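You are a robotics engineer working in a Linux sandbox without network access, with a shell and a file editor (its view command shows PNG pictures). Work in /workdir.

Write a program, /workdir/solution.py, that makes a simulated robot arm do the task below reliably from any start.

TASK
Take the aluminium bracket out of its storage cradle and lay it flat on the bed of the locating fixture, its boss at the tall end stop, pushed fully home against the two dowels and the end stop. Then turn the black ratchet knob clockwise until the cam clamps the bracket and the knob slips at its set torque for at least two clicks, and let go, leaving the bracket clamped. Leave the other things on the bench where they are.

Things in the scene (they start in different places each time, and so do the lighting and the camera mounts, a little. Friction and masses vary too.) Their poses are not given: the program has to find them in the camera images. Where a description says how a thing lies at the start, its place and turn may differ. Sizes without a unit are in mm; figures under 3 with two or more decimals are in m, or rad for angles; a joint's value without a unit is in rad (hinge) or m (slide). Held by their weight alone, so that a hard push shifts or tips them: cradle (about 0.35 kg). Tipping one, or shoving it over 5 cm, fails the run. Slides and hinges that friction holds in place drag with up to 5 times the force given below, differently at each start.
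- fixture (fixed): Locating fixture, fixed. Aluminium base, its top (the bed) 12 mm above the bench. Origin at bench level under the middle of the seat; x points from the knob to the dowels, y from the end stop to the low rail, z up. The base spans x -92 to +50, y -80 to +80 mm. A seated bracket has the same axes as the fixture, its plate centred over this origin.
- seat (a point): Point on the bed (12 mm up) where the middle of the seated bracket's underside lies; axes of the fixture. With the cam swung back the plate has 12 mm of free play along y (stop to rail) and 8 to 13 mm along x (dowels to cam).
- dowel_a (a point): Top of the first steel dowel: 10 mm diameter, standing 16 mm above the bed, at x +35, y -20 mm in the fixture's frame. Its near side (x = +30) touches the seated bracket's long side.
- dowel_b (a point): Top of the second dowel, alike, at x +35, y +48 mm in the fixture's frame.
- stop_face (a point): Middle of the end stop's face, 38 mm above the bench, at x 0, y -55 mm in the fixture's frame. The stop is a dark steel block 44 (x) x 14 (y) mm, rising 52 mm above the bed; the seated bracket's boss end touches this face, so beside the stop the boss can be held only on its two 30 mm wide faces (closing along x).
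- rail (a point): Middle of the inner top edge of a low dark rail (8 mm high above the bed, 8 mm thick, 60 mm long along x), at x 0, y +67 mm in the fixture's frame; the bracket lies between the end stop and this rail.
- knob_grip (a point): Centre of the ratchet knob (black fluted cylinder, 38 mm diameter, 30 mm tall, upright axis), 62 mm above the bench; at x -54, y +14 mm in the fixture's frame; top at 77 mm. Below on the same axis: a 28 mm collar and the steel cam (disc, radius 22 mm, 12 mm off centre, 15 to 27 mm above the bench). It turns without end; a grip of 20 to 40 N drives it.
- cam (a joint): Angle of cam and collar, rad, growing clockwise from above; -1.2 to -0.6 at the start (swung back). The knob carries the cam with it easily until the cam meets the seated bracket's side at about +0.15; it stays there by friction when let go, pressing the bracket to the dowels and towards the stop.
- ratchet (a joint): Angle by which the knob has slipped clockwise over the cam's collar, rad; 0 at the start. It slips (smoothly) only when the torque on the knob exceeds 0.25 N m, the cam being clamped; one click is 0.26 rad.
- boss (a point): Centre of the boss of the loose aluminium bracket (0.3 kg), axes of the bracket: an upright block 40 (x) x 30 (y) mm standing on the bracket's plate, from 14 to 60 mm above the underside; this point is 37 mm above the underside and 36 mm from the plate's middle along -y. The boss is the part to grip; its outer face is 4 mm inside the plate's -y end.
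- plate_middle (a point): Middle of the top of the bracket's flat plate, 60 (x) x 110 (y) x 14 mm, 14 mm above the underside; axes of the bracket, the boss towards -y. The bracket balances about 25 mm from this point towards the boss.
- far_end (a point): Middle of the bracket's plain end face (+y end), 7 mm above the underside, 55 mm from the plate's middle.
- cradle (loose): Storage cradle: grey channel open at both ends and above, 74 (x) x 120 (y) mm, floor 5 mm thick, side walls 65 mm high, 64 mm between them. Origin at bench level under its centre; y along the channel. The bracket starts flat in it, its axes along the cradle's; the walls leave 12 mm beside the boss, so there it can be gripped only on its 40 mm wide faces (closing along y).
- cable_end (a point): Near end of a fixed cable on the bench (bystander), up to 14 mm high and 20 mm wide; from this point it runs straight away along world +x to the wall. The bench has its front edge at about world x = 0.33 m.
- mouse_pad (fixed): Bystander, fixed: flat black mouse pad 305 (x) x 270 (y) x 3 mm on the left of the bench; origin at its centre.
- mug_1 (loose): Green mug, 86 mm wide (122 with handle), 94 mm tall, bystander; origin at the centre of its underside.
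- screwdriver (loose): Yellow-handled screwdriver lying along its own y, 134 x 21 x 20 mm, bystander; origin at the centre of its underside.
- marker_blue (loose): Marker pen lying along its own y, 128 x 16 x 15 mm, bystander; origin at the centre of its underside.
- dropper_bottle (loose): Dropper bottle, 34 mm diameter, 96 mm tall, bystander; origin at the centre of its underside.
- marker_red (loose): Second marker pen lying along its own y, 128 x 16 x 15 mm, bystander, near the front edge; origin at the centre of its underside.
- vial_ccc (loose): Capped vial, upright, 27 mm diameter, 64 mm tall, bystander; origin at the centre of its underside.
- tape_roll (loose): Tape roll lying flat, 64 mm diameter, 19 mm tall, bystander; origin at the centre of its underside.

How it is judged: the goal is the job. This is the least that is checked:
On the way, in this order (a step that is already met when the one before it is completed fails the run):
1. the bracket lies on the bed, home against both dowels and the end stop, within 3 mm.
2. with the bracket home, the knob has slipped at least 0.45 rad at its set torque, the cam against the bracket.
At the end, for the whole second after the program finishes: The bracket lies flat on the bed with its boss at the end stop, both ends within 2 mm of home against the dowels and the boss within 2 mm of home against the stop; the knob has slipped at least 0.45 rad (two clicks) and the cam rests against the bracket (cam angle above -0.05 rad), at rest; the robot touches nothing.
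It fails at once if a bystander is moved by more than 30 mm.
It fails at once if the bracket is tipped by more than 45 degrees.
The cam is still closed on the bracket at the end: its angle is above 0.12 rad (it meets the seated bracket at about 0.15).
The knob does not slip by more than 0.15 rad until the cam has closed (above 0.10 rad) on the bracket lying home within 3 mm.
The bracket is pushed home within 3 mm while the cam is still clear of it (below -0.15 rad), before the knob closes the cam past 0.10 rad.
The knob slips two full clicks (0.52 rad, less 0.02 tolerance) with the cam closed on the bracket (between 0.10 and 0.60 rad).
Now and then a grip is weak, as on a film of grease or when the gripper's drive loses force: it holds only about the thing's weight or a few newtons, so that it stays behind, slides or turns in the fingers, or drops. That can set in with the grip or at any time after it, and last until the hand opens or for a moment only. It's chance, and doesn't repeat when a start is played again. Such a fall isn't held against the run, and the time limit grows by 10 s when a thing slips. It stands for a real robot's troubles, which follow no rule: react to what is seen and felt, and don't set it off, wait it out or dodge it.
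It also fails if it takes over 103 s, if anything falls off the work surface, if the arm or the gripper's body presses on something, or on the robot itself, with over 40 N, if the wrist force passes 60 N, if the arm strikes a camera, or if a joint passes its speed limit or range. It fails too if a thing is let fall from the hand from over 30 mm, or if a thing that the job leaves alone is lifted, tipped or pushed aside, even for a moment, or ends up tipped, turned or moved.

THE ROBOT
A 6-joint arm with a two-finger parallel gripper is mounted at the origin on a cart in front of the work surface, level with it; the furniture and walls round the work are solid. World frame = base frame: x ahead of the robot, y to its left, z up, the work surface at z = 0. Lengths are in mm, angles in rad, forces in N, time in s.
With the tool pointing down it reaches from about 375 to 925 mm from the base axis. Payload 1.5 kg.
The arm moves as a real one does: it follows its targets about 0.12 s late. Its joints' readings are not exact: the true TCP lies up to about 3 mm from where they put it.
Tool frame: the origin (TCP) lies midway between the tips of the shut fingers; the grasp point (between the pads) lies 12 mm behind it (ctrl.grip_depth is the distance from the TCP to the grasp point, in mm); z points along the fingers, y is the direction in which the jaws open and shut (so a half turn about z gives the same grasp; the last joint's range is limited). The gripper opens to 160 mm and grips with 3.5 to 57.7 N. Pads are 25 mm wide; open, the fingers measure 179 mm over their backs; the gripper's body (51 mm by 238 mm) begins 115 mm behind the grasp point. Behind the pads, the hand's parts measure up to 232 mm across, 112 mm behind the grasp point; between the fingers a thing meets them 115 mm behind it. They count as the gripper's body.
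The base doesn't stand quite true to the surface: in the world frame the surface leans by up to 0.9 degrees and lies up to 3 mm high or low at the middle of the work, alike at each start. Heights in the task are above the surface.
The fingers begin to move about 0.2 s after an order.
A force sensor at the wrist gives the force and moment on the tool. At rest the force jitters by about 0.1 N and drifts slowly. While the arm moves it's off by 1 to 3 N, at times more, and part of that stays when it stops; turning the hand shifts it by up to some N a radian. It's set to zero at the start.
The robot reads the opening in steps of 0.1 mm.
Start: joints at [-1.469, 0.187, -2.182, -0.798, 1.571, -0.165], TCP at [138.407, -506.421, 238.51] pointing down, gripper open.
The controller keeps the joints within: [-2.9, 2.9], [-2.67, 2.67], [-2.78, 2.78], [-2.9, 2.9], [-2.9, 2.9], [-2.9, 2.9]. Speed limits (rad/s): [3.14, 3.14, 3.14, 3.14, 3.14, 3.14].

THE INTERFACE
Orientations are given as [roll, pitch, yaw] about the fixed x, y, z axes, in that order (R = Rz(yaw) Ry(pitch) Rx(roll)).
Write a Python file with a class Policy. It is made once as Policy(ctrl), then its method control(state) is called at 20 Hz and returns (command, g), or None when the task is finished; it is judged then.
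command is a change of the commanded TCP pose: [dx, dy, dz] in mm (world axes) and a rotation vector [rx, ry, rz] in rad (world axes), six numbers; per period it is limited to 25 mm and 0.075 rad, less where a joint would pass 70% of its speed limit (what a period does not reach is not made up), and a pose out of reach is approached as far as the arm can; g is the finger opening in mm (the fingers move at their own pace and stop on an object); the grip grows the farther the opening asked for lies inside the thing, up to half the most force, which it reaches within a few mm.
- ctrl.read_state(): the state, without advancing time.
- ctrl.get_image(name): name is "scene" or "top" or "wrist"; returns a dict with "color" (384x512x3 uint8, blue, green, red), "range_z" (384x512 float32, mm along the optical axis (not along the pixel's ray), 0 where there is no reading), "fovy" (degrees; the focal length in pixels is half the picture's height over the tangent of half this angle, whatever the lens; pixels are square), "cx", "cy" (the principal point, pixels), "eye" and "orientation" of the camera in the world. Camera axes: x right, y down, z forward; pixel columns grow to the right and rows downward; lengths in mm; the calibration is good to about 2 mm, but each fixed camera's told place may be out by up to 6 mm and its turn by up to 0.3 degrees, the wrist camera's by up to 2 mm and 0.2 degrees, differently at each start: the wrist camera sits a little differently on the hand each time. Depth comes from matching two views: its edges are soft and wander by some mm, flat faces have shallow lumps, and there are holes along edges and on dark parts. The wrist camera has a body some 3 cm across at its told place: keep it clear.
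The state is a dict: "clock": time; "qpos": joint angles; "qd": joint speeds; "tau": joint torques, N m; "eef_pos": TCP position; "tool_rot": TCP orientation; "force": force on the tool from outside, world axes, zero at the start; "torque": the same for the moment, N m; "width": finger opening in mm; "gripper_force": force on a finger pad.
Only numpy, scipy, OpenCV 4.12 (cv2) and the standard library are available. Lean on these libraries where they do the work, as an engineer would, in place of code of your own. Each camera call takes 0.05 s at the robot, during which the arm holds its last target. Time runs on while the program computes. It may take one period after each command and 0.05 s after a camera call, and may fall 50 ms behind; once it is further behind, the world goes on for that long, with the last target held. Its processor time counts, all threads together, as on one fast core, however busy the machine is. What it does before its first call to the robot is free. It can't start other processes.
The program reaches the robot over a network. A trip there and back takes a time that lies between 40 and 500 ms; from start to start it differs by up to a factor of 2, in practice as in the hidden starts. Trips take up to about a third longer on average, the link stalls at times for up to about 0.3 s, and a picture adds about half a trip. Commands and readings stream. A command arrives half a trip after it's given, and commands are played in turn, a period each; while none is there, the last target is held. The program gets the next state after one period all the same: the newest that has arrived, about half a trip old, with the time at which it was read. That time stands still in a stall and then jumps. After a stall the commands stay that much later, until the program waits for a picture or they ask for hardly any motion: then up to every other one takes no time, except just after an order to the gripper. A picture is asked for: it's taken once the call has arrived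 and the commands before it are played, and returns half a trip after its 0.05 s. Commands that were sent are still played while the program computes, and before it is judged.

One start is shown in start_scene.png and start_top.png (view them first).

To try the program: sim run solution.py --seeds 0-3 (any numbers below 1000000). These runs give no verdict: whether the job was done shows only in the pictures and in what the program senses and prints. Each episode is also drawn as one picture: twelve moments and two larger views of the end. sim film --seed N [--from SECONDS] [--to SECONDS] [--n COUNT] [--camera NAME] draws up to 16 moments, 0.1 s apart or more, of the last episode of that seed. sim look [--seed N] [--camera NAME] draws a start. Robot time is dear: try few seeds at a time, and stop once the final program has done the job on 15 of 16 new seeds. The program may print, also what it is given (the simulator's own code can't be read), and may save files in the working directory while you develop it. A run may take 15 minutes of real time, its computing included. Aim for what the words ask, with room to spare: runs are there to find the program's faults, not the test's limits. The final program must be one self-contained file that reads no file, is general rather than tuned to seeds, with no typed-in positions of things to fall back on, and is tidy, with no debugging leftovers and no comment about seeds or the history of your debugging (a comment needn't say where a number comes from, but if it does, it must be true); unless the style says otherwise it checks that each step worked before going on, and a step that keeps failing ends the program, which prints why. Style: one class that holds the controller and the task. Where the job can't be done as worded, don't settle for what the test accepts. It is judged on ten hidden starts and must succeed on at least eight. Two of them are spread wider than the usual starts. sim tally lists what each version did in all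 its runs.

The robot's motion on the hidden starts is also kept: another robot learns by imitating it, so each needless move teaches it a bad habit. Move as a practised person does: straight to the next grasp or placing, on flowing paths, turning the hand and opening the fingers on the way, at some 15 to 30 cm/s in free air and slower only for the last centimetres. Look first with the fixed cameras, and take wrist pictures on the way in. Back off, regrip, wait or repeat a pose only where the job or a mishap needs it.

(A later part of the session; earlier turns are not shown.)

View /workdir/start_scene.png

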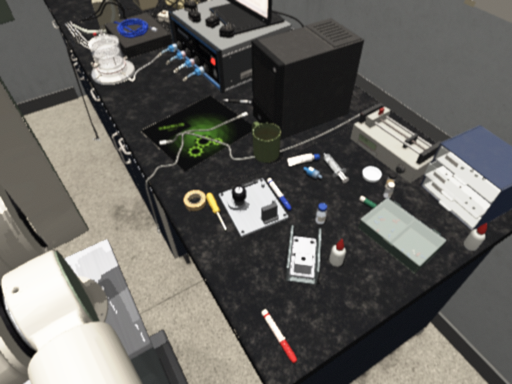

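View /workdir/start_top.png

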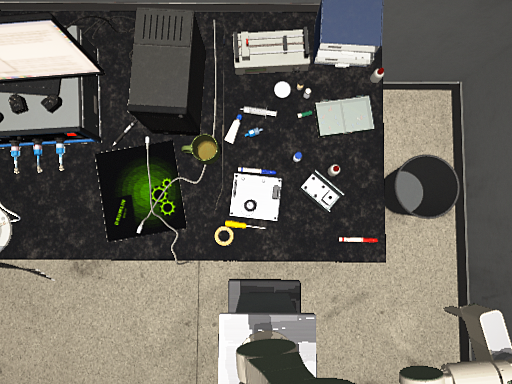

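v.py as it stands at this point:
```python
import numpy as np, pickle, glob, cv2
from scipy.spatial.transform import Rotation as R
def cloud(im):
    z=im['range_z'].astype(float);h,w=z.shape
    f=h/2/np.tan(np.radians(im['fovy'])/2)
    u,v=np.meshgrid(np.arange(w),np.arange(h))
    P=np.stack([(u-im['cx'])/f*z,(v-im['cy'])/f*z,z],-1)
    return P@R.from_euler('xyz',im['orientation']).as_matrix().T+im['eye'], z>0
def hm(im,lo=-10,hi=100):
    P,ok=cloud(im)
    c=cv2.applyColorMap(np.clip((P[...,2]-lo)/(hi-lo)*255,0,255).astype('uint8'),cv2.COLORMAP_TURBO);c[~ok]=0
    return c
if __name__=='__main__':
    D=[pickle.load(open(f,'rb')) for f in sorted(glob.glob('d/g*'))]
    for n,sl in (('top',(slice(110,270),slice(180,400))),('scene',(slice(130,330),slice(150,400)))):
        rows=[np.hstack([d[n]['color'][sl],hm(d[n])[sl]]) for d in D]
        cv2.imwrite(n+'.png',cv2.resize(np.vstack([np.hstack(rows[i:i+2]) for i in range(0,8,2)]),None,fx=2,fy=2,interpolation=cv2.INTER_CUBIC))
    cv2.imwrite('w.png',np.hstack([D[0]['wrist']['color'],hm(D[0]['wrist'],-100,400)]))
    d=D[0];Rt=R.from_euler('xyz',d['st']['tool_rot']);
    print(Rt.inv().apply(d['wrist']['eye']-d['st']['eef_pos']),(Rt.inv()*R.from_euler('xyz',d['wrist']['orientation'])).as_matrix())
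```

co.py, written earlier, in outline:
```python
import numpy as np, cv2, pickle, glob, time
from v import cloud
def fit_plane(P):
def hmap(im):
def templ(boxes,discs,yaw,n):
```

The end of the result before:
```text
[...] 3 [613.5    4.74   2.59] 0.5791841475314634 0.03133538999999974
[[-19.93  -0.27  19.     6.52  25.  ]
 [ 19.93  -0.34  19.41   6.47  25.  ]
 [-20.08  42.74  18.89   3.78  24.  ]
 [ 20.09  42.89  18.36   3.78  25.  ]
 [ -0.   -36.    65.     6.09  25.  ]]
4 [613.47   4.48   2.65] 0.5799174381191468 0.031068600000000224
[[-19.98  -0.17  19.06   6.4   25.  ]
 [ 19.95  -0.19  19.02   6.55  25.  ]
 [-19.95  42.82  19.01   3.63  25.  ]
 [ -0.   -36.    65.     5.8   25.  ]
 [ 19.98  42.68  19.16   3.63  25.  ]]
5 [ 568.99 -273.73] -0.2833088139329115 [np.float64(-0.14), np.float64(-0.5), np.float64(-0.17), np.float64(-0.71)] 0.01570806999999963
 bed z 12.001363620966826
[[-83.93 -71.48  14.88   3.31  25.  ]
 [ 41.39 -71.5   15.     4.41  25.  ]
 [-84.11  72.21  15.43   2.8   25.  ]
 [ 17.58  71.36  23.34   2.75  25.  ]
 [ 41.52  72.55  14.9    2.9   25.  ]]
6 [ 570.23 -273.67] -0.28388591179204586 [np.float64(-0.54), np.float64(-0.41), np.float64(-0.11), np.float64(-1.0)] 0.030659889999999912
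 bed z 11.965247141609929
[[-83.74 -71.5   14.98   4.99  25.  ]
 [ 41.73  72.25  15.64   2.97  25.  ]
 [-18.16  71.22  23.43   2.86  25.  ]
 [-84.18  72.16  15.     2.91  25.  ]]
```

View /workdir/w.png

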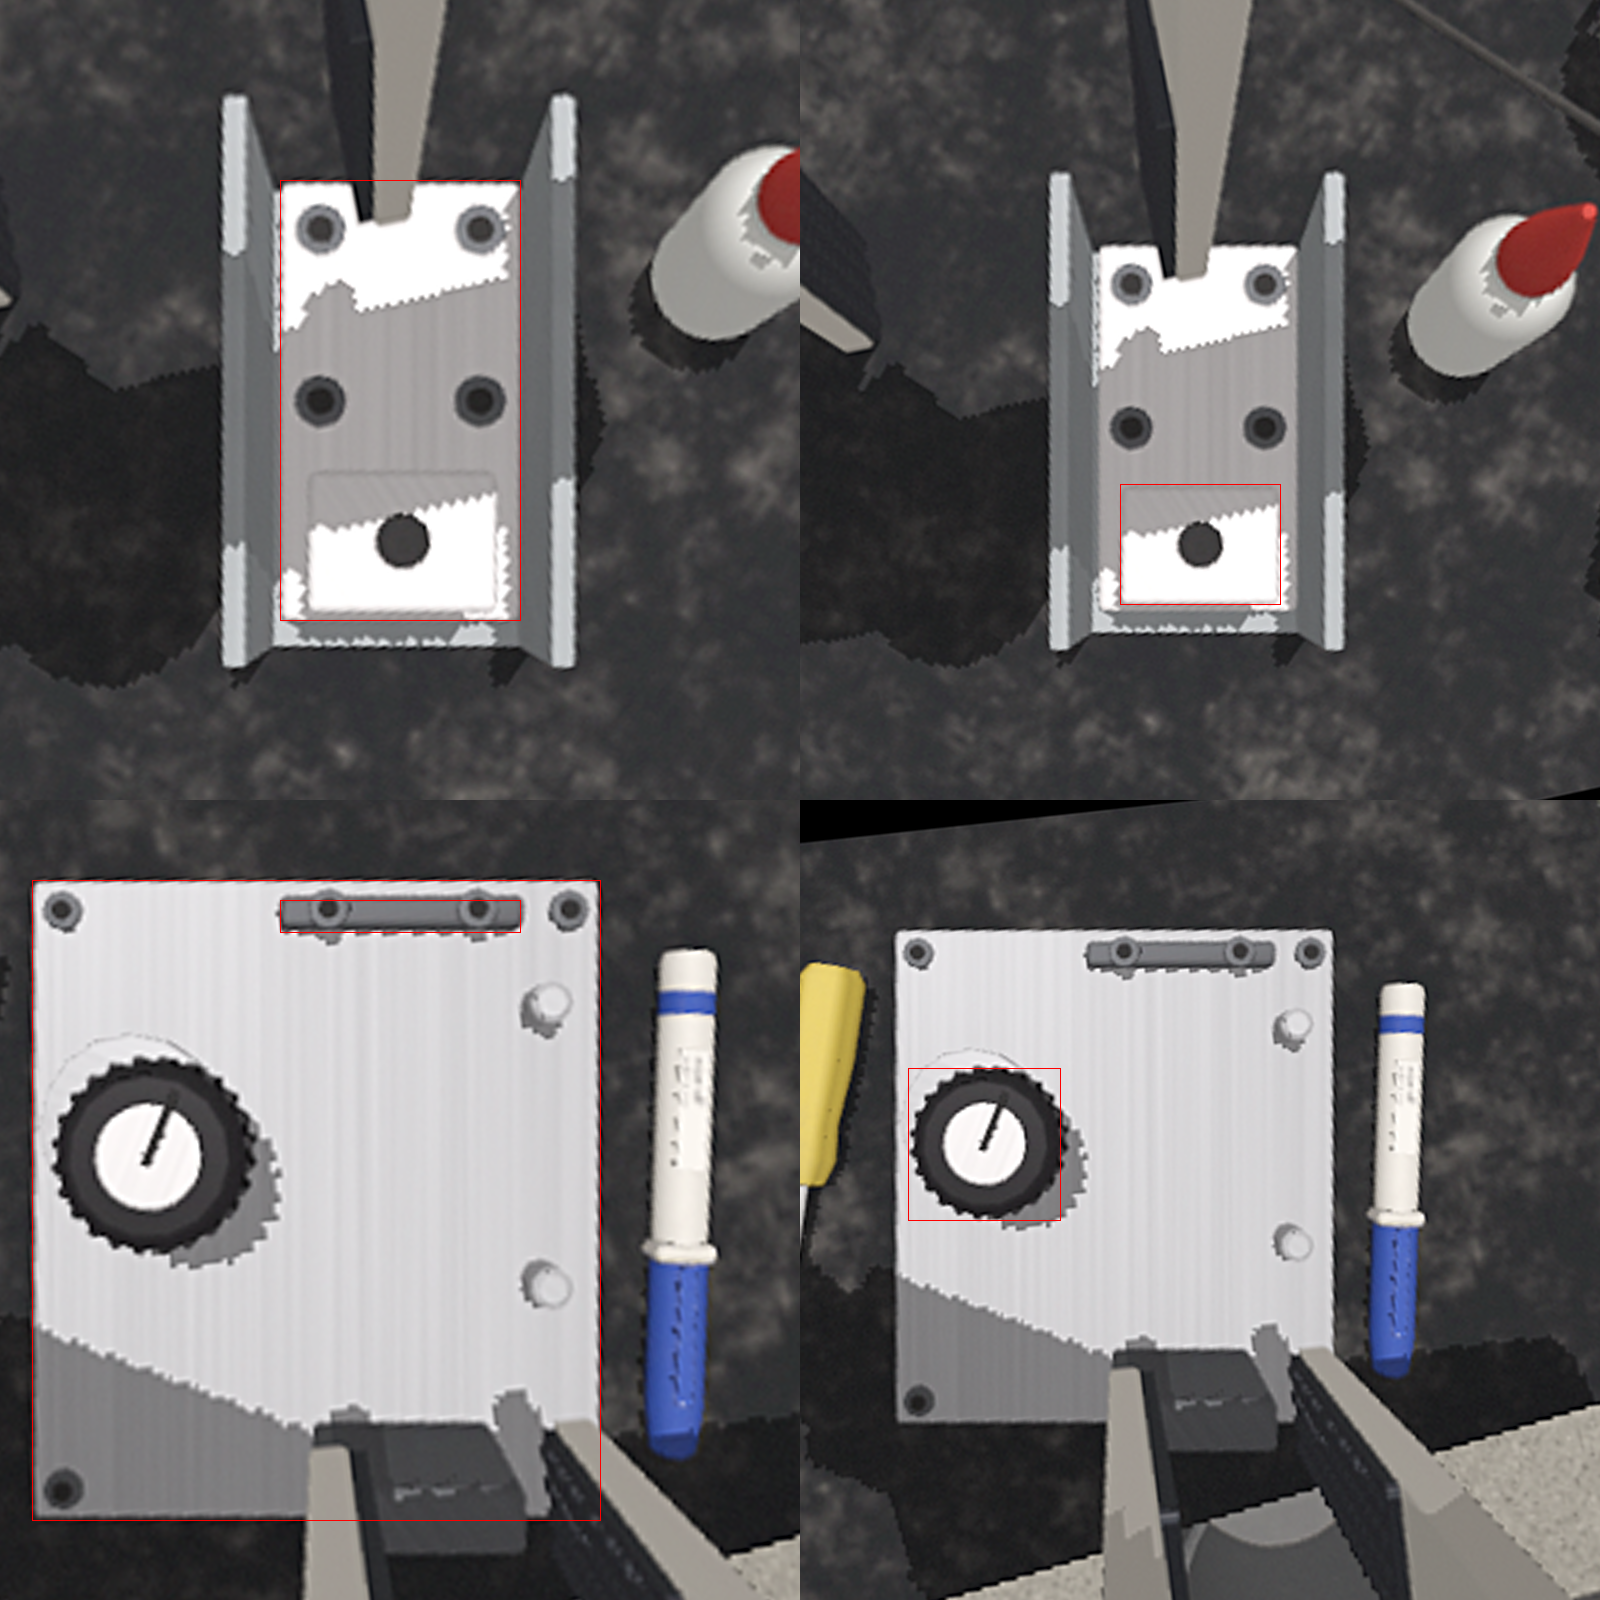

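```bash
cd /workdir; cat > a4.py <<'E'
from v import *
np.set_printoptions(suppress=True,precision=2,linewidth=200)
def cal(w,st):
    Rt=R.from_euler('xyz',st['tool_rot']);P,ok=cloud(w);Q=Rt.inv().apply(P[ok]-st['eef_pos']);h=st['width']/2
    out=[]
    for z0,z1 in((-60,-10),(-60,-40),(-30,-10)):
      q=Q[(Q[:,2]>z0)&(Q[:,2]<z1)];o=[]
      for s in(-1,1):
        y=s*q[:,1]-h
        a=q[(abs(y)<5)&(abs(q[:,0])<7)];b=q[(abs(y-5.5)<2)&(abs(q[:,0]-12.5)<5)]
        o+=[np.median(a[:,1])-s*h if len(a) else np.nan,np.median(b[:,0])]
      out+=o
    return np.array(out)
for f in sorted(glob.glob('d/g*')):
    d=pickle.load(open(f,'rb'));print(cal(d['wrist'],d['st']))
log,ims=pickle.load(open('d/e1.pkl','rb'))
for i in (1,3,4):print(cal(ims[i][1],ims[i][2]))
E
python3 a4.py
cat > co3.py <<'E'
import co
from co import *
np.set_printoptions(suppress=True)
def mk(grow,blur,ring):
  def templ(boxes,discs,yaw,n):
    a=np.arange(-2*n,2*n+1)*CELL/2;X,Y=np.meshgrid(a,a,indexing='ij')
    x=np.cos(yaw)*X+np.sin(yaw)*Y;y=-np.sin(yaw)*X+np.cos(yaw)*Y
    T=np.zeros(X.shape,'f4')
    for x0,x1,y0,y1,h in boxes:T[(x>x0-grow)&(x<x1+grow)&(y>y0-grow)&(y<y1+grow)]=h
    for a,b,r,h in discs:T[np.hypot(x-a,y-b)<r+grow]=h
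    M=cv2.dilate((T>0).astype('u1'),cv2.getStructuringElement(cv2.MORPH_ELLIPSE,(ring,ring)))
    return cv2.GaussianBlur(T,(0,0),blur)[::2,::2].copy(),M[::2,::2].astype('f4')
  return templ
for prm in ((2,3.3,15),(3,3.3,15)):
  co.templ=mk(*prm);print(prm)
  for f in sorted(glob.glob('d/g*')):
    d=pickle.load(open(f,'rb'))
    H,c=hmap(d['top']);H=cv2.GaussianBlur(H,(0,0),1)
    b,a=find(H,FIX,[(-60,20,20,27),(-54,14,19,77)],48)
    X,Y=np.meshgrid(X0+CELL*np.arange(NX)-b[1],Y0+CELL*np.arange(NY)-b[2],indexing='ij')
    x=np.cos(b[3])*X+np.sin(b[3])*Y;y=-np.sin(b[3])*X+np.cos(b[3])*Y
    r0=find(H,CR,[],30)
    Hm=H.copy();Hm[(x>-95)&(x<53)&(abs(y)<83)]=0
    r=find(Hm,CR,[],30);print(b,a[0],r[0],r[1][0],r0[1][0])
E
python3 co3.py
```

```text
[ 1.26 11.45  1.22 11.31  1.26 11.41  1.16 11.39  1.2  11.6   1.33 11.22]
[-0.57 11.86 -0.26 12.12 -0.49 11.79 -0.22 12.14 -0.71 11.88 -0.3  12.07]
[ 1.52 11.47  1.54 12.06  1.5  11.43  1.55 11.94  1.51 11.63  1.56 12.15]
[ 0.88 12.98  1.02 13.    0.82 13.04  1.09 13.04  1.01 12.84  0.84 13.02]
[ 0.88 12.94  1.16 13.61  0.89 13.04  1.1  13.62  0.73 12.82  1.25 13.4 ]
[ 1.27 14.31  1.49 14.13  1.29 14.29  1.52 14.02  1.26 14.47  1.41 14.23]
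[ 0.56 12.72  0.32 13.28  0.51 12.68  0.28 13.37  0.79 12.75  0.42 13.13]
[ 1.49 12.58  1.61 12.8   1.46 12.6   1.66 12.8   1.48 12.39  1.59 12.74]
[ 1.44 11.83  1.33 11.89  1.42 11.77  1.37 11.81  1.56 11.78  1.29 12.16]
[ 1.43 11.79  1.4  11.82  1.44 11.77  1.51 11.81  1.46 11.72  1.23 11.91]
[ 1.63 11.84  1.54 11.95  1.63 11.84  1.6  11.86  1.69 11.87  1.5  12.05]
(2, 3.3, 15)
[   0.044  564.    -279.      -0.262] 0.21 [  0.045 594.     33.     -0.785] 0.3 0.22
[  0.037 504.      3.      0.262] 0.22 [   0.046  609.    -156.      -0.262] 0.32 0.24
[   0.04   570.    -273.      -0.262] 0.21 [  0.037 618.      0.      0.524] 0.28 0.22
[  0.033 573.    -39.      0.   ] 0.21 [   0.087  525.    -267.      -0.698] 0.34 0.22
[   0.048  513.    -249.      -0.262] 0.24 [  0.055 609.    -99.     -0.262] 0.29 0.2
[  0.035 627.    -84.     -0.175] 0.21 [   0.102  579.    -294.      -1.047] 0.32 0.25
[  0.029 630.      3.     -0.175] 0.22 [   0.043  471.    -228.       0.436] 0.27 0.24
[   0.044  555.    -279.      -0.087] 0.2 [  0.061 462.     57.      0.175] 0.32 0.19
(3, 3.3, 15)
[   0.032  564.    -279.      -0.262] 0.21 [  0.045 594.     33.     -0.785] 0.29 0.26
[  0.047 504.      3.      0.262] 0.24 [   0.025  609.    -156.      -0.262] 0.29 0.28
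[   0.031  570.    -273.      -0.262] 0.21 [  0.042 618.      0.      0.524] 0.28 0.26
[  0.033 573.    -39.      0.   ] 0.22 [   0.047  525.    -267.      -0.785] 0.29 0.27
[   0.039  513.    -249.      -0.262] 0.25 [  0.042 612.    -96.     -0.262] 0.28 0.24
[  0.03  627.    -84.     -0.175] 0.21 [   0.063  579.    -294.      -1.047] 0.26 0.26
[  0.022 630.      3.     -0.175] 0.22 [   0.045  471.    -228.       0.436] 0.28 0.28
[   0.033  555.    -279.      -0.087] 0.2 [  0.095 462.     57.      0.175] 0.28 0.24
```

```bash
cd /workdir; cat > solution.py <<'E'
"""Move the bracket from its cradle to the fixture, push it home and clamp it.

The boss is gripped along y in the cradle, and the bracket is set down on the bed towards the
rail, which leaves room for a finger between boss and stop. The hand then turns a quarter turn,
grips the boss along x, pushes the bracket home, and turns the knob.

Poses are [x, y, z, roll, pitch, yaw] (mm, rad) in the bench frame, which is the world frame
tilted to match the bench. The hand's pose is that of the TCP with z pointing up the fingers.
"""
from itertools import combinations, permutations

import cv2
import numpy as np
from scipy.ndimage import map_coordinates
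from scipy.spatial.distance import cdist
from scipy.spatial.transform import Rotation

# Robot.
PERIOD = 0.05
START_TCP = (138.407, -506.421, 238.51)
FLIP = np.diag([1.0, -1.0, -1.0])       # tool axes to hand axes
WRIST_RANGE = 2.8
SHOULDER_OFFSET = 86.0                  # the TCP lies this far beside the plane of the arm
PAD_HALF_WIDTH, FINGER_THICKNESS = 12.5, 9.5
FAST, NEAR, SLOW = 280.0, 140.0, 35.0   # mm/s
TURN_RATE = 1.35                        # rad/s
SMOOTHING = np.hanning(11)[1:-1] / np.hanning(11).sum()
SQUEEZE = 8.0                           # opening asked for inside a thing

# Shapes for the top view: boxes (x0, x1, y0, y1, height) and discs (x, y, radius, height).
FIXTURE_SHAPE = [(-92, 50, -80, 80, 12), (-22, 22, -69, -55, 64), (-30, 30, 67, 75, 20),
                 (-60, 20, 20, 27), (-54, 14, 19, 77)]
CRADLE_SHAPE = [(-37, 37, -60, 60, 5), (-30, 30, -55, 55, 19), (-20, 20, -51, -21, 65),
                (-37, -32, -60, 60, 65), (32, 37, -60, 60, 65)]
CELL = 3.0
MAP_ORIGIN, MAP_SHAPE = np.array([300.0, -600.0]), (200, 400)

# Dark round marks for the wrist camera: the fixture's screws and the bracket's holes.
FIXTURE_MARKS = np.array([(-84, -72, 15), (-84, 72, 15), (42, -72, 15), (42, 72, 15),
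                          (-18, 71, 23), (18, 71, 23)], float)
BRACKET_MARKS = np.array([(0, -36, 60), (-20, 0, 14), (20, 0, 14), (-20, 43, 14), (20, 43, 14)],
                         float)

# Task geometry. The bracket's origin is the middle of its underside.
BED, CRADLE_FLOOR = 12.0, 5.0
BOSS_Y, BOSS_TOP = -36.0, 60.0
KNOB_X, KNOB_Y, KNOB_TOP, KNOB_WIDTH = -54.0, 14.0, 77.0, 38.0
CARRY_HEIGHT = 110.0                    # of the underside: above the bottle and the mug
LIFT_TIP, PUSH_TIP = 32.0, 23.0         # fingertips above the underside
HOME_TOLERANCE = 1.5
CAM_OPEN, CAM_CLOSED, TWO_CLICKS = -1.2, 0.15, 0.52
SLIP_TORQUE = 0.25
TRIES = 4


class Policy:
    def __init__(self, ctrl):
        self.ctrl = ctrl
        self.fixture_templates = self.templates(FIXTURE_SHAPE, 48)
        self.cradle_templates = self.templates(CRADLE_SHAPE, 30)
        self.detector = self.mark_detector()
        self.state = None
        self.opening = 160.0
        self.bench = np.eye(4)          # world to bench
        self.target = None              # commanded pose of the hand
        self.mount = None               # pose of the wrist camera on the hand, as told
        self.mount_error = np.zeros(3)
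        self.fixture = self.cradle = None
        self.steps = self.task()

    def control(self, state):
        self.state = state
        try:
            return next(self.steps, None)
        except RuntimeError as reason:
            print("Stopped:", reason)
            return None

    # ------------------------------------------------------------------ task

    def task(self):
        self.survey()
        bracket, view = yield from self.approach_cradle()
        for _ in range(2 * TRIES):
            if not self.on_bed(bracket):
                bracket, view = yield from self.transfer(bracket, view)
            elif self.home_error(bracket) > HOME_TOLERANCE:
                yield from self.grip_on_bed(bracket)
                bracket, view = yield from self.push_home(bracket)
            else:
                yield from self.clamp(view)
                return
        raise RuntimeError("the bracket could not be brought home")

    def approach_cradle(self):
        """Sweep round the base to just above the boss, and find the bracket from there."""
        expected = self.compose(self.cradle, self.pose(z=CRADLE_FLOOR))
        turn = 0.0 if self.wrist_can_reach(expected) else np.pi
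        goal = self.nearest_yaw(self.grasp(expected, turn, CARRY_HEIGHT))
        start, bend = self.target, (self.target + goal) / 2
        bend[:2] *= (np.hypot(*start[:2]) + np.hypot(*goal[:2])) / 2 / np.hypot(*bend[:2])
        self.opening = self.boss_width(turn) + 16
        yield from self.move([((1 - s) ** 2 * start + 2 * s * (1 - s) * bend + s * s * goal, FAST)
                              for s in np.linspace(0.1, 1, 10)])
        return (yield from self.find_bracket(expected))

    def transfer(self, bracket, view):
        """Carry the bracket to the bed; return where it lies afterwards, and the view of it."""
        turn = self.choose_grasp(bracket, view)
        along_x = self.boss_width(turn) == 40
        width = self.boss_width(turn)
        self.opening = width + 16
        grasp = self.nearest_yaw(self.grasp(bracket, turn, LIFT_TIP))
        above = self.nearest_yaw(self.grasp(bracket, turn, BOSS_TOP + 20))
        yield from self.move([(above, NEAR), (grasp, 0.7 * NEAR)])
        if not (yield from self.grip(width)):
            yield from self.release(width + 16)
            yield from self.move([(above, NEAR)])
            return (yield from self.find_bracket(bracket))

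        place_y = 5.0 if along_x else 9.0
        lifted = grasp.copy()
        lifted[2] = self.fixture[2] + CARRY_HEIGHT + LIFT_TIP
        hover = self.nearest_yaw(self.grasp(self.at_fixture(2, place_y, CARRY_HEIGHT), turn, LIFT_TIP))
        holding = lambda: self.state["width"] > width - SQUEEZE / 2
        if not (yield from self.move([(lifted, 1.3 * NEAR), (hover, FAST)], holding)):
            return (yield from self.recover(turn))

        view = self.look()
        carried = self.match_bracket(view, self.bracket_in(view["hand"], turn), 35)
        if carried is None:
            return (yield from self.recover(turn))
        self.update_fixture(view, required=True)
        hold = self.compose(self.inverse(carried), view["hand"])

        def over_bed(x, height):
            return self.nearest_yaw(self.compose(self.at_fixture(x, place_y, BED + height), hold))

        # The plate passes the knob's top wide, then drops between the knob and the dowels.
        force = self.force()
        free = lambda: holding() and np.linalg.norm(self.force() - force) < 12
        yield from self.move([(over_bed(2, 76), NEAR), (over_bed(-2.5, 25), NEAR),
                              (over_bed(-2.5, 12), 2 * SLOW), (over_bed(-2.5, 0), SLOW)], free)
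        placed = self.at_fixture(-2.5, place_y, BED)
        yield from self.release(width + (14 if along_x else 3))
        clear = self.target.copy()
        clear[2] = placed[2] + BOSS_TOP + 18
        quarter = self.nearest_yaw(self.grasp(placed, self.push_turn(), BOSS_TOP + 22))
        yield from self.move([(clear, 0.7 * NEAR), (quarter, NEAR, 54.0)])
        return (yield from self.find_bracket(placed))

    def recover(self, turn):
        """The bracket has left the hand: rise above where that was felt, and look for it."""
        print("The bracket slipped from the hand; looking for it.")
        hand = self.hand()
        expected = self.bracket_in(hand, turn)
        hand[2:5] = self.fixture[2] + CARRY_HEIGHT + LIFT_TIP, 0, 0
        self.opening = self.boss_width(turn) + 16
        yield from self.move([(self.nearest_yaw(hand), NEAR)])
        return (yield from self.find_bracket(expected))

    def find_bracket(self, expected):
        """Look for the bracket from here, then from higher up and from either side."""
        for offset in ((0, 0, 0), (-50, 0, 190), (-50, 90, 190), (-50, -90, 190), (40, 0, 190)):
            if any(offset):
                spot = self.pose(*expected[:2], self.fixture[2], self.target[5])
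                self.opening = 120.0
                rise = self.target.copy()
                rise[2] = max(rise[2], self.fixture[2] + CARRY_HEIGHT)
                yield from self.move([(rise, NEAR), (self.nearest_yaw(self.compose(spot, self.pose(*offset))), FAST)])
            view = self.look()
            self.update_fixture(view)
            bracket = self.match_bracket(view, expected, 15)
            if bracket is None:
                bracket = self.match_bracket(view)
            if bracket is not None:
                return bracket, view
        raise RuntimeError("the bracket is not to be seen lying upright")

    def grip_on_bed(self, bracket):
        """Take the boss on its narrow faces, low down."""
        turn = self.push_turn()
        self.opening = 54.0
        above = self.nearest_yaw(self.grasp(bracket, turn, BOSS_TOP + 14))
        grasp = self.nearest_yaw(self.grasp(bracket, turn, PUSH_TIP))
        yield from self.move([(above, NEAR), (grasp, 0.7 * NEAR)])
        yield from self.grip(40)

    def push_home(self, bracket):
        """Slide the held bracket against the dowels and the stop, and check it from the knob."""
        turn = self.push_turn()
        height = bracket[2] - self.fixture[2]
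        legs = [(self.nearest_yaw(self.grasp(self.at_fixture(x, y, height), turn, PUSH_TIP)), speed)
                for x, y, speed in ((-0.3, 1.5, 25), (0.5, -0.5, 10))]
        force = self.force()
        yield from self.move(legs, lambda: np.linalg.norm(self.force() - force) < 25)
        yield from self.release(54.0)
        clear = self.target.copy()
        clear[2] = self.fixture[2] + KNOB_TOP + 16
        yield from self.move([(clear, NEAR), (self.at_knob(18), NEAR)])
        return (yield from self.find_bracket(self.at_fixture(0, 0, BED)))

    def clamp(self, view):
        """Turn the knob until the cam has closed and the ratchet has slipped three clicks."""
        angle = self.knob_angle(view)
        angle = CAM_OPEN if angle is None else angle
        for _ in range(TRIES):
            self.opening = 54.0
            yield from self.move([(self.at_knob(12), NEAR), (self.at_knob(-26), 0.7 * NEAR)])
            self.slip = 0.0
            if (yield from self.grip(KNOB_WIDTH)):
                yield from self.turn_knob(CAM_CLOSED + 1.6 * TWO_CLICKS - angle)
            yield from self.release(54.0)
            clear = self.target.copy()
            clear[2] = self.fixture[2] + KNOB_TOP + 25
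            yield from self.move([(clear, NEAR)])
            view = self.look()
            self.update_fixture(view)
            bracket = self.match_bracket(view, self.at_fixture(0, 0, BED), 15)
            seen = self.knob_angle(view)
            if bracket is not None and self.home_error(bracket) > 2:
                raise RuntimeError("the bracket left its seat while it was being clamped")
            if (self.slip if seen is None else seen - CAM_CLOSED) > 1.2 * TWO_CLICKS:
                print("The bracket is clamped.")
                return
            print("The knob has not slipped two clicks yet; turning it again.")
            angle = angle if seen is None else seen
        raise RuntimeError("the knob could not be turned to its set torque")

    def turn_knob(self, angle):
        """Turn clockwise, adding up in self.slip the angle turned at the slipping torque."""
        idle, yaw = self.state["torque"][2], self.hand()[5]

        def feel():
            nonlocal yaw
            turned, yaw = self.wrap(yaw - self.hand()[5]), self.hand()[5]
            if self.state["torque"][2] - idle > 0.75 * SLIP_TORQUE:
                self.slip += turned
            return True

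        yield from self.move([(self.target - self.pose(yaw=angle), NEAR)], feel)
        end = self.target[5]
        yield from self.wait(lambda: feel() and abs(self.wrap(yaw - end)) < 0.1, 1.0)

    # ------------------------------------------------------------------ task geometry

    def at_fixture(self, x, y, z):
        return self.compose(self.fixture, self.pose(x, y, z))

    def at_knob(self, above_top):
        """The hand over the knob, with enough of the wrist's range left for the whole turn."""
        hand = self.at_fixture(KNOB_X, KNOB_Y, KNOB_TOP + above_top)
        stroke = CAM_CLOSED + 1.6 * TWO_CLICKS - CAM_OPEN
        hand[5] = max(self.target[5], self.arm_yaw(hand) - WRIST_RANGE + stroke)
        return hand

    def grasp(self, bracket, turn, tip_height):
        return self.compose(bracket, self.pose(0, BOSS_Y, tip_height, turn))

    def bracket_in(self, hand, turn):
        return self.compose(hand, self.inverse(self.pose(0, BOSS_Y, LIFT_TIP, turn)))

    @staticmethod
    def boss_width(turn):
        return 40 if abs(np.sin(turn)) > 0.5 else 30

    def push_turn(self):
        reachable = self.wrist_can_reach(self.grasp(self.fixture, np.pi / 2, 0))
        return np.pi / 2 if reachable else -np.pi / 2

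    def choose_grasp(self, bracket, view):
        """The hand's turn on the boss: one the wrist can carry out, with room for the fingers."""
        in_cradle = np.all(np.abs(self.relative(self.cradle, bracket)[:2]) < (15, 50))
        for turn in (0.0, np.pi) if in_cradle else (np.pi / 2, -np.pi / 2, 0.0, np.pi):
            grasp = self.grasp(bracket, turn, LIFT_TIP)
            if not (self.wrist_can_reach(grasp) and self.wrist_can_reach(self.grasp(self.fixture, turn, 0))):
                continue
            x, y, z = self.apply(self.matrix(self.inverse(grasp)), view["points"].reshape(-1, 3)).T
            beside = np.abs(y) - self.boss_width(turn) / 2
            blocked = ((np.abs(x) < PAD_HALF_WIDTH + 2) & (beside > 6) & (beside < FINGER_THICKNESS + 9)
                       & (z > 0) & (z < 42))
            if in_cradle or blocked.sum() < 60:
                return turn
        raise RuntimeError("there is no room to grip the boss")

    def on_bed(self, bracket):
        x, y, z, roll, pitch, yaw = self.relative(self.fixture, bracket)
        return (-16 < x < 3 and -3 < y < 15 and abs(z - BED) < 2.5
                and np.hypot(roll, pitch) < 0.04 and abs(yaw) < 0.25)

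    def home_error(self, bracket):
        x, y, _, _, _, yaw = self.relative(self.fixture, bracket)
        return max(abs(x) + 55 * abs(yaw), abs(y))

    @staticmethod
    def arm_yaw(hand):
        """The hand's yaw with the last joint in the middle of its range."""
        return np.arctan2(hand[1], hand[0]) - np.arcsin(SHOULDER_OFFSET / np.hypot(*hand[:2]))

    def nearest_yaw(self, hand):
        middle = self.arm_yaw(hand)
        return np.r_[hand[:5], middle + self.wrap(hand[5] - middle)]

    def wrist_can_reach(self, hand):
        return abs(self.wrap(hand[5] - self.arm_yaw(hand))) < WRIST_RANGE

    # ------------------------------------------------------------------ motion

    def step(self, pose):
        """The command that takes the commanded pose to the given one."""
        old, new = (np.linalg.solve(self.bench, self.matrix(p)) for p in (self.target, pose))
        self.target = np.array(pose)
        rotation = Rotation.from_matrix(new[:3, :3] @ old[:3, :3].T).as_rotvec()
        return np.r_[new[:3, 3] - old[:3, 3], rotation], self.opening

    def move(self, legs, all_well=lambda: True):
        """Run through legs (pose, speed[, opening]) as one smooth path.

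        Brakes and returns False as soon as all_well() does not hold.
        """
        poses, times, openings = [self.target], [0.0], []
        for pose, speed, *opening in legs:
            change = pose - poses[-1]
            openings += [(times[-1], g) for g in opening]
            times.append(times[-1] + max(np.linalg.norm(change[:3]) / speed,
                                         np.linalg.norm(change[3:]) / TURN_RATE, 1e-3))
            poses.append(pose)
        n = len(SMOOTHING)
        clock = PERIOD * np.arange(2 - n, np.ceil(times[-1] / PERIOD) + n)
        path = np.column_stack([np.convolve(np.interp(clock, times, axis), SMOOTHING, "valid")
                                for axis in np.transpose(poses)])
        for now, pose in zip(clock[n // 2:], path):
            if not all_well():
                return False
            while openings and openings[0][0] <= now:
                self.opening = openings.pop(0)[1]
            yield self.step(pose)
        return True

    def wait(self, done, timeout):
        for _ in range(round(timeout / PERIOD)):
            if done():
                return True
            yield np.zeros(6), self.opening
        return done()

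    def grip(self, width):
        """Close on a thing of this width; True once it is held firmly."""
        self.opening = width - SQUEEZE
        return (yield from self.wait(lambda: self.state["gripper_force"] > 15
                                     and abs(self.state["width"] - width) < 3, 1.6))

    def release(self, opening):
        self.opening = opening
        loose = lambda: self.state["gripper_force"] < 1 or self.state["width"] > opening - 1
        yield from self.wait(lambda: False, 0.3)
        if not (yield from self.wait(loose, 2.0)):
            raise RuntimeError("the fingers do not open")

    def hand(self):
        tool = self.matrix(np.r_[self.state["eef_pos"], self.state["tool_rot"]])
        tool[:3, :3] = tool[:3, :3] @ FLIP
        return self.vector(self.bench @ tool)

    def force(self):
        return self.bench[:3, :3] @ self.state["force"]

    # ------------------------------------------------------------------ top camera

    def survey(self):
        """Find the bench, the fixture and the cradle from above; calibrate the wrist camera."""
        self.calibrate_wrist()
        image = self.ctrl.get_image("top")
        points = self.apply(self.camera_pose(image), self.unproject(image))[image["range_z"] > 0]
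        cells = np.round((points[:, :2] - MAP_ORIGIN) / CELL).astype(int)
        inside = np.all((cells >= 0) & (cells < MAP_SHAPE), axis=1)
        points, cells = points[inside], cells[inside]

        low = points[np.abs(points[:, 2]) < 25][::7]
        design, plane = np.c_[low[:, :2], np.ones(len(low))], np.array([0, 0, np.median(low[:, 2])])
        for tolerance in (10, 6, 4, 3):
            near = np.abs(design @ plane - low[:, 2]) < tolerance
            plane = np.linalg.lstsq(design[near], low[near, 2], rcond=None)[0]

        heights = np.full(MAP_SHAPE, -np.inf, np.float32)
        np.maximum.at(heights, tuple(cells.T), points[:, 2] - points[:, :2] @ plane[:2] - plane[2])
        heights = np.where(np.isinf(heights), cv2.dilate(heights, np.ones((3, 3))), heights)
        heights = cv2.GaussianBlur(np.clip(heights, 0, 90), (0, 0), 1)
        fixture = self.match_shape(heights, self.fixture_templates, "fixture")
        cradle = self.match_shape(heights, self.cradle_templates, "cradle")

        start = self.matrix(np.r_[START_TCP, 0, 0, self.hand()[5]])
        self.bench[:3, :3] = Rotation.align_vectors([0, 0, 1], [-plane[0], -plane[1], 1])[0].as_matrix()
        self.bench[2, 3] = -self.bench[2, :2] @ (fixture[:2] + cradle[:2]) / 2
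        self.target = self.vector(self.bench @ start)
        self.fixture, self.cradle = fixture, cradle

    @staticmethod
    def templates(shape, half_size):
        """Height maps of a shape at every yaw, thickened and blurred as the top camera sees it."""
        grow = 2.5
        axis = np.arange(-2 * half_size, 2 * half_size + 1) * CELL / 2
        u, v = np.meshgrid(axis, axis, indexing="ij")
        surround = cv2.getStructuringElement(cv2.MORPH_ELLIPSE, (15, 15))
        result = []
        for yaw in np.radians(np.arange(-180, 180, 6)):
            x, y = np.cos(yaw) * u + np.sin(yaw) * v, np.cos(yaw) * v - np.sin(yaw) * u
            heights = np.zeros(x.shape, np.float32)
            for *part, height in shape:
                if len(part) == 4:
                    outside = np.max([part[0] - x, x - part[1], part[2] - y, y - part[3]], axis=0)
                else:
                    outside = np.hypot(x - part[0], y - part[1]) - part[2]
                heights[outside < grow] = height
            mask = cv2.dilate(np.sign(heights), surround)[::2, ::2].copy()
            result.append((yaw, cv2.GaussianBlur(heights, (0, 0), 3.3)[::2, ::2] * mask, mask))
        return result

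    def match_shape(self, heights, templates, name):
        padded = np.pad(heights, len(templates[0][1]) // 2)
        squares, fits = padded ** 2, []
        for yaw, template, mask in templates:
            misfit = 1 + (cv2.matchTemplate(squares, mask, cv2.TM_CCORR)
                          - 2 * cv2.matchTemplate(padded, template, cv2.TM_CCORR)) / np.sum(template ** 2)
            least, _, (column, row), _ = cv2.minMaxLoc(misfit)
            fits.append((least, row, column, yaw))
        least, row, column, yaw = min(fits)
        if least > 0.25:
            raise RuntimeError(f"the {name} is not to be seen from above")
        return self.pose(*(MAP_ORIGIN + CELL * np.array([row, column])), 0, yaw)

    # ------------------------------------------------------------------ wrist camera

    def calibrate_wrist(self):
        """With the arm at rest, measure the camera's mounting error on the open fingers."""
        image = self.ctrl.get_image("wrist")
        self.mount = np.linalg.solve(self.matrix(self.hand()), self.camera_pose(image))
        x, y, z = self.apply(self.mount, self.unproject(image))[image["range_z"] > 0].T
        errors = []
        for side in (-1, 1):
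            behind_pad = side * y - self.state["width"] / 2
            pad = (z > 10) & (z < 60) & (np.abs(behind_pad) < 5) & (np.abs(x) < 7)
            edge = (z > 10) & (z < 60) & (np.abs(behind_pad - 5.5) < 2) & (np.abs(x - PAD_HALF_WIDTH) < 5)
            if pad.any() and edge.any():
                errors.append((np.median(x[edge]) - PAD_HALF_WIDTH, side * np.median(behind_pad[pad]), 0))
        if not errors:
            raise RuntimeError("the wrist camera does not see the fingers")
        self.mount_error = np.mean(errors, axis=0)

    @staticmethod
    def mark_detector():
        settings = cv2.SimpleBlobDetector_Params()
        settings.minThreshold, settings.maxThreshold, settings.thresholdStep = 12, 130, 7
        settings.minArea, settings.maxArea, settings.minDistBetweenBlobs = 8, 700, 3
        settings.filterByCircularity, settings.minCircularity = True, 0.72
        settings.minInertiaRatio, settings.minConvexity = 0.4, 0.88
        return cv2.SimpleBlobDetector_create(settings)

    def look(self):
        """A wrist picture with the hand's pose, the points seen and the dark round marks."""
        view = self.ctrl.get_image("wrist")
        hand = self.bench @ self.camera_pose(view) @ np.linalg.inv(self.mount)
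        camera = hand @ self.matrix(self.pose(*-self.mount_error)) @ self.mount
        grey = cv2.cvtColor(view["color"], cv2.COLOR_BGR2GRAY)
        focal, marks = self.focal(view), []
        for blob in self.detector.detect(grey):
            (u, v), reach = blob.pt, int(blob.size / 2) + 3
            row, column = round(v), round(u)
            patch = np.s_[max(row - reach, 0):row + reach + 1, max(column - reach, 0):column + reach + 1]
            depths = view["range_z"][max(row - 3, 0):row + 4, max(column - 3, 0):column + 4]
            if np.count_nonzero(depths) > 3 and np.percentile(grey[patch], 85) > 2.2 * grey[row, column]:
                ray = np.array([(u - view["cx"]) / focal, (v - view["cy"]) / focal, 1])
                marks.append(ray * np.median(depths[depths > 0]))
        return dict(view, hand=self.vector(hand), camera=camera, grey=grey,
                    points=self.apply(camera, self.unproject(view)),
                    marks=self.apply(camera, np.reshape(marks, (-1, 3))))

    def update_fixture(self, view, required=False):
        fixture = self.match_marks(FIXTURE_MARKS, view["marks"], 2, self.fixture, 18)
        if fixture is not None:
            self.fixture = fixture
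        elif required:
            raise RuntimeError("the fixture's screws are not to be seen")

    def match_bracket(self, view, expected=None, tolerance=None):
        return self.match_marks(BRACKET_MARKS, view["marks"], 3, expected, tolerance)

    def match_marks(self, model, marks, count, expected, tolerance):
        """The pose that puts most of the model's marks on those seen, or None.

        Each set of `count` marks with the right spacing proposes a pose. With no expected pose,
        the model's first mark must be among those matched, as it breaks the symmetry.
        """
        if expected is not None:
            marks = marks[cdist(marks, self.apply(self.matrix(expected), model)).min(axis=1, initial=np.inf) < 1.5 * tolerance]
        model_gaps, gaps = cdist(model, model), cdist(marks, marks)
        choices = np.array(list(permutations(range(len(marks)), count)), int).reshape(-1, count)
        best, best_score = None, 0.0
        for chosen in map(list, combinations(range(len(model)), count)):
            if expected is None and chosen[0] != 0:
                break
            spacing = gaps[choices[:, :, None], choices[:, None, :]] - model_gaps[np.ix_(chosen, chosen)]
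            for seen in choices[np.abs(spacing).max(axis=(1, 2), initial=0) < 2]:
                pose = self.fit_pose(model[chosen], marks[seen], count == 2)
                distances = cdist(self.apply(self.matrix(pose), model), marks)
                hit = distances.min(axis=1) < 2.5
                if hit.sum() < count or np.hypot(*pose[3:5]) > 0.7:
                    continue
                pose = self.fit_pose(model[hit], marks[distances.argmin(axis=1)[hit]], count == 2)
                score = hit.sum() - distances.min(axis=1)[hit].mean() / 3
                if expected is not None:
                    offset = self.relative(expected, pose)
                    if max(np.linalg.norm(offset[:3]), 80 * np.linalg.norm(offset[3:])) > tolerance:
                        continue
                if score > best_score:
                    best, best_score = pose, score
        return best

    def fit_pose(self, model, seen, level):
        """Least-squares pose of matched points; a tilt within the noise counts as none."""
        a, b = model - model.mean(axis=0), seen - seen.mean(axis=0)
        if not level:
            angles = Rotation.align_vectors(b, a)[0].as_euler("xyz")
        if level or np.hypot(*angles[:2]) < 0.025:
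            angles = [0, 0, np.angle(np.vdot(a[:, 0] + 1j * a[:, 1], b[:, 0] + 1j * b[:, 1]))]
        return np.r_[seen.mean(axis=0) - Rotation.from_euler("xyz", angles).apply(model.mean(axis=0)), angles]

    def knob_angle(self, view):
        """The knob's clockwise angle (cam plus ratchet) from its pointer, or None if unclear."""
        angles = np.linspace(-np.pi, np.pi, 120, endpoint=False)
        radii = np.linspace(4, 8.5, 10)[:, None]
        dial = np.stack(np.broadcast_arrays(KNOB_X + radii * np.cos(angles),
                                            KNOB_Y - radii * np.sin(angles), KNOB_TOP), axis=-1)
        x, y, z = self.apply(np.linalg.solve(view["camera"], self.matrix(self.fixture)), dial).T
        pixels = [view["cy"] + self.focal(view) * y / z, view["cx"] + self.focal(view) * x / z]
        shade = map_coordinates(view["grey"].astype(float), pixels, order=1).mean(axis=1)
        if shade.min() > 0.6 * np.percentile(shade, 20):
            return None
        return angles[shade.argmin()]

    # ------------------------------------------------------------------ frames

    @staticmethod
    def focal(image):
        return image["range_z"].shape[0] / 2 / np.tan(np.radians(image["fovy"]) / 2)

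    def unproject(self, image):
        depth = image["range_z"]
        rows, columns = np.indices(depth.shape)
        scale = depth / self.focal(image)
        return np.dstack([(columns - image["cx"]) * scale, (rows - image["cy"]) * scale, depth])

    def camera_pose(self, image):
        return self.matrix(np.r_[image["eye"], image["orientation"]])

    @staticmethod
    def pose(x=0.0, y=0.0, z=0.0, yaw=0.0):
        return np.array([x, y, z, 0, 0, yaw], float)

    @staticmethod
    def matrix(pose):
        result = np.eye(4)
        result[:3, :3], result[:3, 3] = Rotation.from_euler("xyz", pose[3:]).as_matrix(), pose[:3]
        return result

    @staticmethod
    def vector(matrix):
        return np.r_[matrix[:3, 3], Rotation.from_matrix(matrix[:3, :3]).as_euler("xyz")]

    @staticmethod
    def apply(matrix, points):
        return points @ matrix[:3, :3].T + matrix[:3, 3]

    def compose(self, first, second):
        return self.vector(self.matrix(first) @ self.matrix(second))

    def inverse(self, pose):
        return self.vector(np.linalg.inv(self.matrix(pose)))

    def relative(self, frame, pose):
        return self.compose(self.inverse(frame), pose)

    @staticmethod
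    def wrap(angle):
        return (angle + np.pi) % (2 * np.pi) - np.pi
E
cat > devtail.py <<'E'

import pickle, os, time, traceback
np.set_printoptions(suppress=True, precision=2, linewidth=200)
Base = Policy
class Policy(Base):
    def __init__(s, ctrl):
        s.log=[]; s.views=[]; s.phase=''
        super().__init__(ctrl)
    def control(s, st):
        try: r = super().control(st)
        except Exception:
            print(traceback.format_exc()); r=None
        g=s.steps;ph=[]
        while g is not None and hasattr(g,'gi_code'): ph.append(g.gi_code.co_name); g=g.gi_yieldfrom
        s.log.append(dict(st=st,target=s.target,hand=s.hand(),g=s.opening,ph='/'.join(ph[1:]),fix=s.fixture))
        if r is None:
            name='%d_%d'%tuple(s.cradle[:2]) if s.cradle is not None else 'none'
            print('log',name,'slip',getattr(s,'slip',None),'mount',s.mount_error,'cradle',s.cradle)
            pickle.dump((s.log,s.views),open('/workdir/d/r_%s.pkl'%name,'wb'))
        return r
    def look(s):
        v=super().look(); s.views.append({k:x for k,x in v.items() if k!='points'}); return v
    def match_marks(s, model, marks, count, expected, tol):
        p=super().match_marks(model, marks, count, expected, tol)
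        if p is None: print(' t=%.1f'%s.state['clock'],'fix' if count==2 else 'br','None',len(marks)); return p
        d=cdist(s.apply(s.matrix(p),model),marks).min(1); k=[1,1,1,57.3,57.3,57.3]
        if count==2: print(' t=%.1f fix'%s.state['clock'],p*k,'n',(d<2.5).sum(),'res %.2f'%d[d<2.5].mean())
        else: print('        br',s.relative(s.fixture,p)*k,'vs exp',None if expected is None else s.relative(expected,p)*k,'n',(d<2.5).sum(),'res %.2f'%d[d<2.5].mean())
        return p
    def knob_angle(s,v):
        a=super().knob_angle(v); print('        knob',a); return a
E
cat > dev.sh <<'E'
cat solution.py devtail.py > dev.py; sim run dev.py --seeds $1
E
cat > pl.py <<'E'
import sys,pickle,numpy as np,cv2
from scipy.spatial.transform import Rotation as R
np.set_printoptions(suppress=True,precision=2,linewidth=220)
log,views=pickle.load(open('d/r_%s.pkl'%sys.argv[1],'rb'))
a,b,n=[float(x) for x in sys.argv[2:5]]
for k,l in enumerate(log):
    st=l['st']
    if a<=st['clock']<=b and k%n==0:
        f=l['fix'];r=R.from_euler('z',-f[5])
        print('%.2f'%st['clock'],r.apply(l['target'][:3]-f[:3]),r.apply(l['hand'][:3]-f[:3]),'%.2f'%(l['hand'][5]-f[5]),'F',r.apply(st['force']).round(1),'T',r.apply(st['torque']),'g %.0f %.1f %.1f'%(l['g'],st['width'],st['gripper_force']),l['ph'])
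T=[]
for v in views:
    I=v['color'].copy();q=(v['marks']-v['camera'][:3,3])@v['camera'][:3,:3];F=192/np.tan(np.radians(v['fovy'])/2)
    for x,y,z in q: cv2.circle(I,(round(x/z*F+v['cx']),round(y/z*F+v['cy'])),9,(0,0,255))
    T.append(I)
while len(T)%3:T.append(T[0]*0)
cv2.imwrite('w.png',np.vstack([np.hstack(T[i:i+3]) for i in range(0,len(T),3)]))
E
sh dev.sh 0
```

```text
seed 0: ran (22.6 s, 0.33 s of it while the program computed)
  peaks (forces smoothed over 0.04 s; joint_speed as a share of its limit): {'wrist_N': 10.87, 'joint_speed': 0.43}
  printed:
     t=3.7 fix None 8
            br [-44.68 280.54   6.5    0.     0.    51.16] vs exp [-0.98  5.9   1.5   0.    0.    3.15] n 4 res 0.10
            br [  0.19  10.86 109.67   0.     0.     0.47] vs exp [-0.44  0.52 -0.43  0.05 -0.04  0.04] n 5 res 0.16
     t=7.5 fix [ 569.99 -271.77    1.76    0.      0.    -16.09] n 3 res 0.15
     t=11.6 fix [ 569.06 -272.36    1.35    0.      0.    -16.19] n 5 res 0.24
            br [-2.41  9.63 12.49  0.    0.    0.06] vs exp [-0.63 -0.19  0.09  0.    0.   -0.04] n 5 res 0.09
     t=16.1 fix [ 569.32 -271.98    1.74    0.      0.    -16.18] n 5 res 0.31
            br [ 0.08  0.42 12.    0.    0.    0.35] vs exp [0.22 0.85 0.38 0.   0.   0.36] n 4 res 0.37
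            knob -1.1519173063162575
     t=21.0 fix [ 570.45 -271.85    1.72    0.      0.    -16.15] n 5 res 0.29
            br [-0.08  0.52 12.23  0.    0.   -0.12] vs exp [-0.08  0.52  0.23  0.    0.   -0.12] n 5 res 0.43
            knob 0.8901179185171078
    The bracket is clamped.
    log 618_0 slip 1.8969009202223375 mount [-0.71 -1.45  0.  ] cradle [618.     0.     0.     0.     0.     0.52]
seed 0 drawn, picture: /workdir/pics/film_10_0.png
1 run
```

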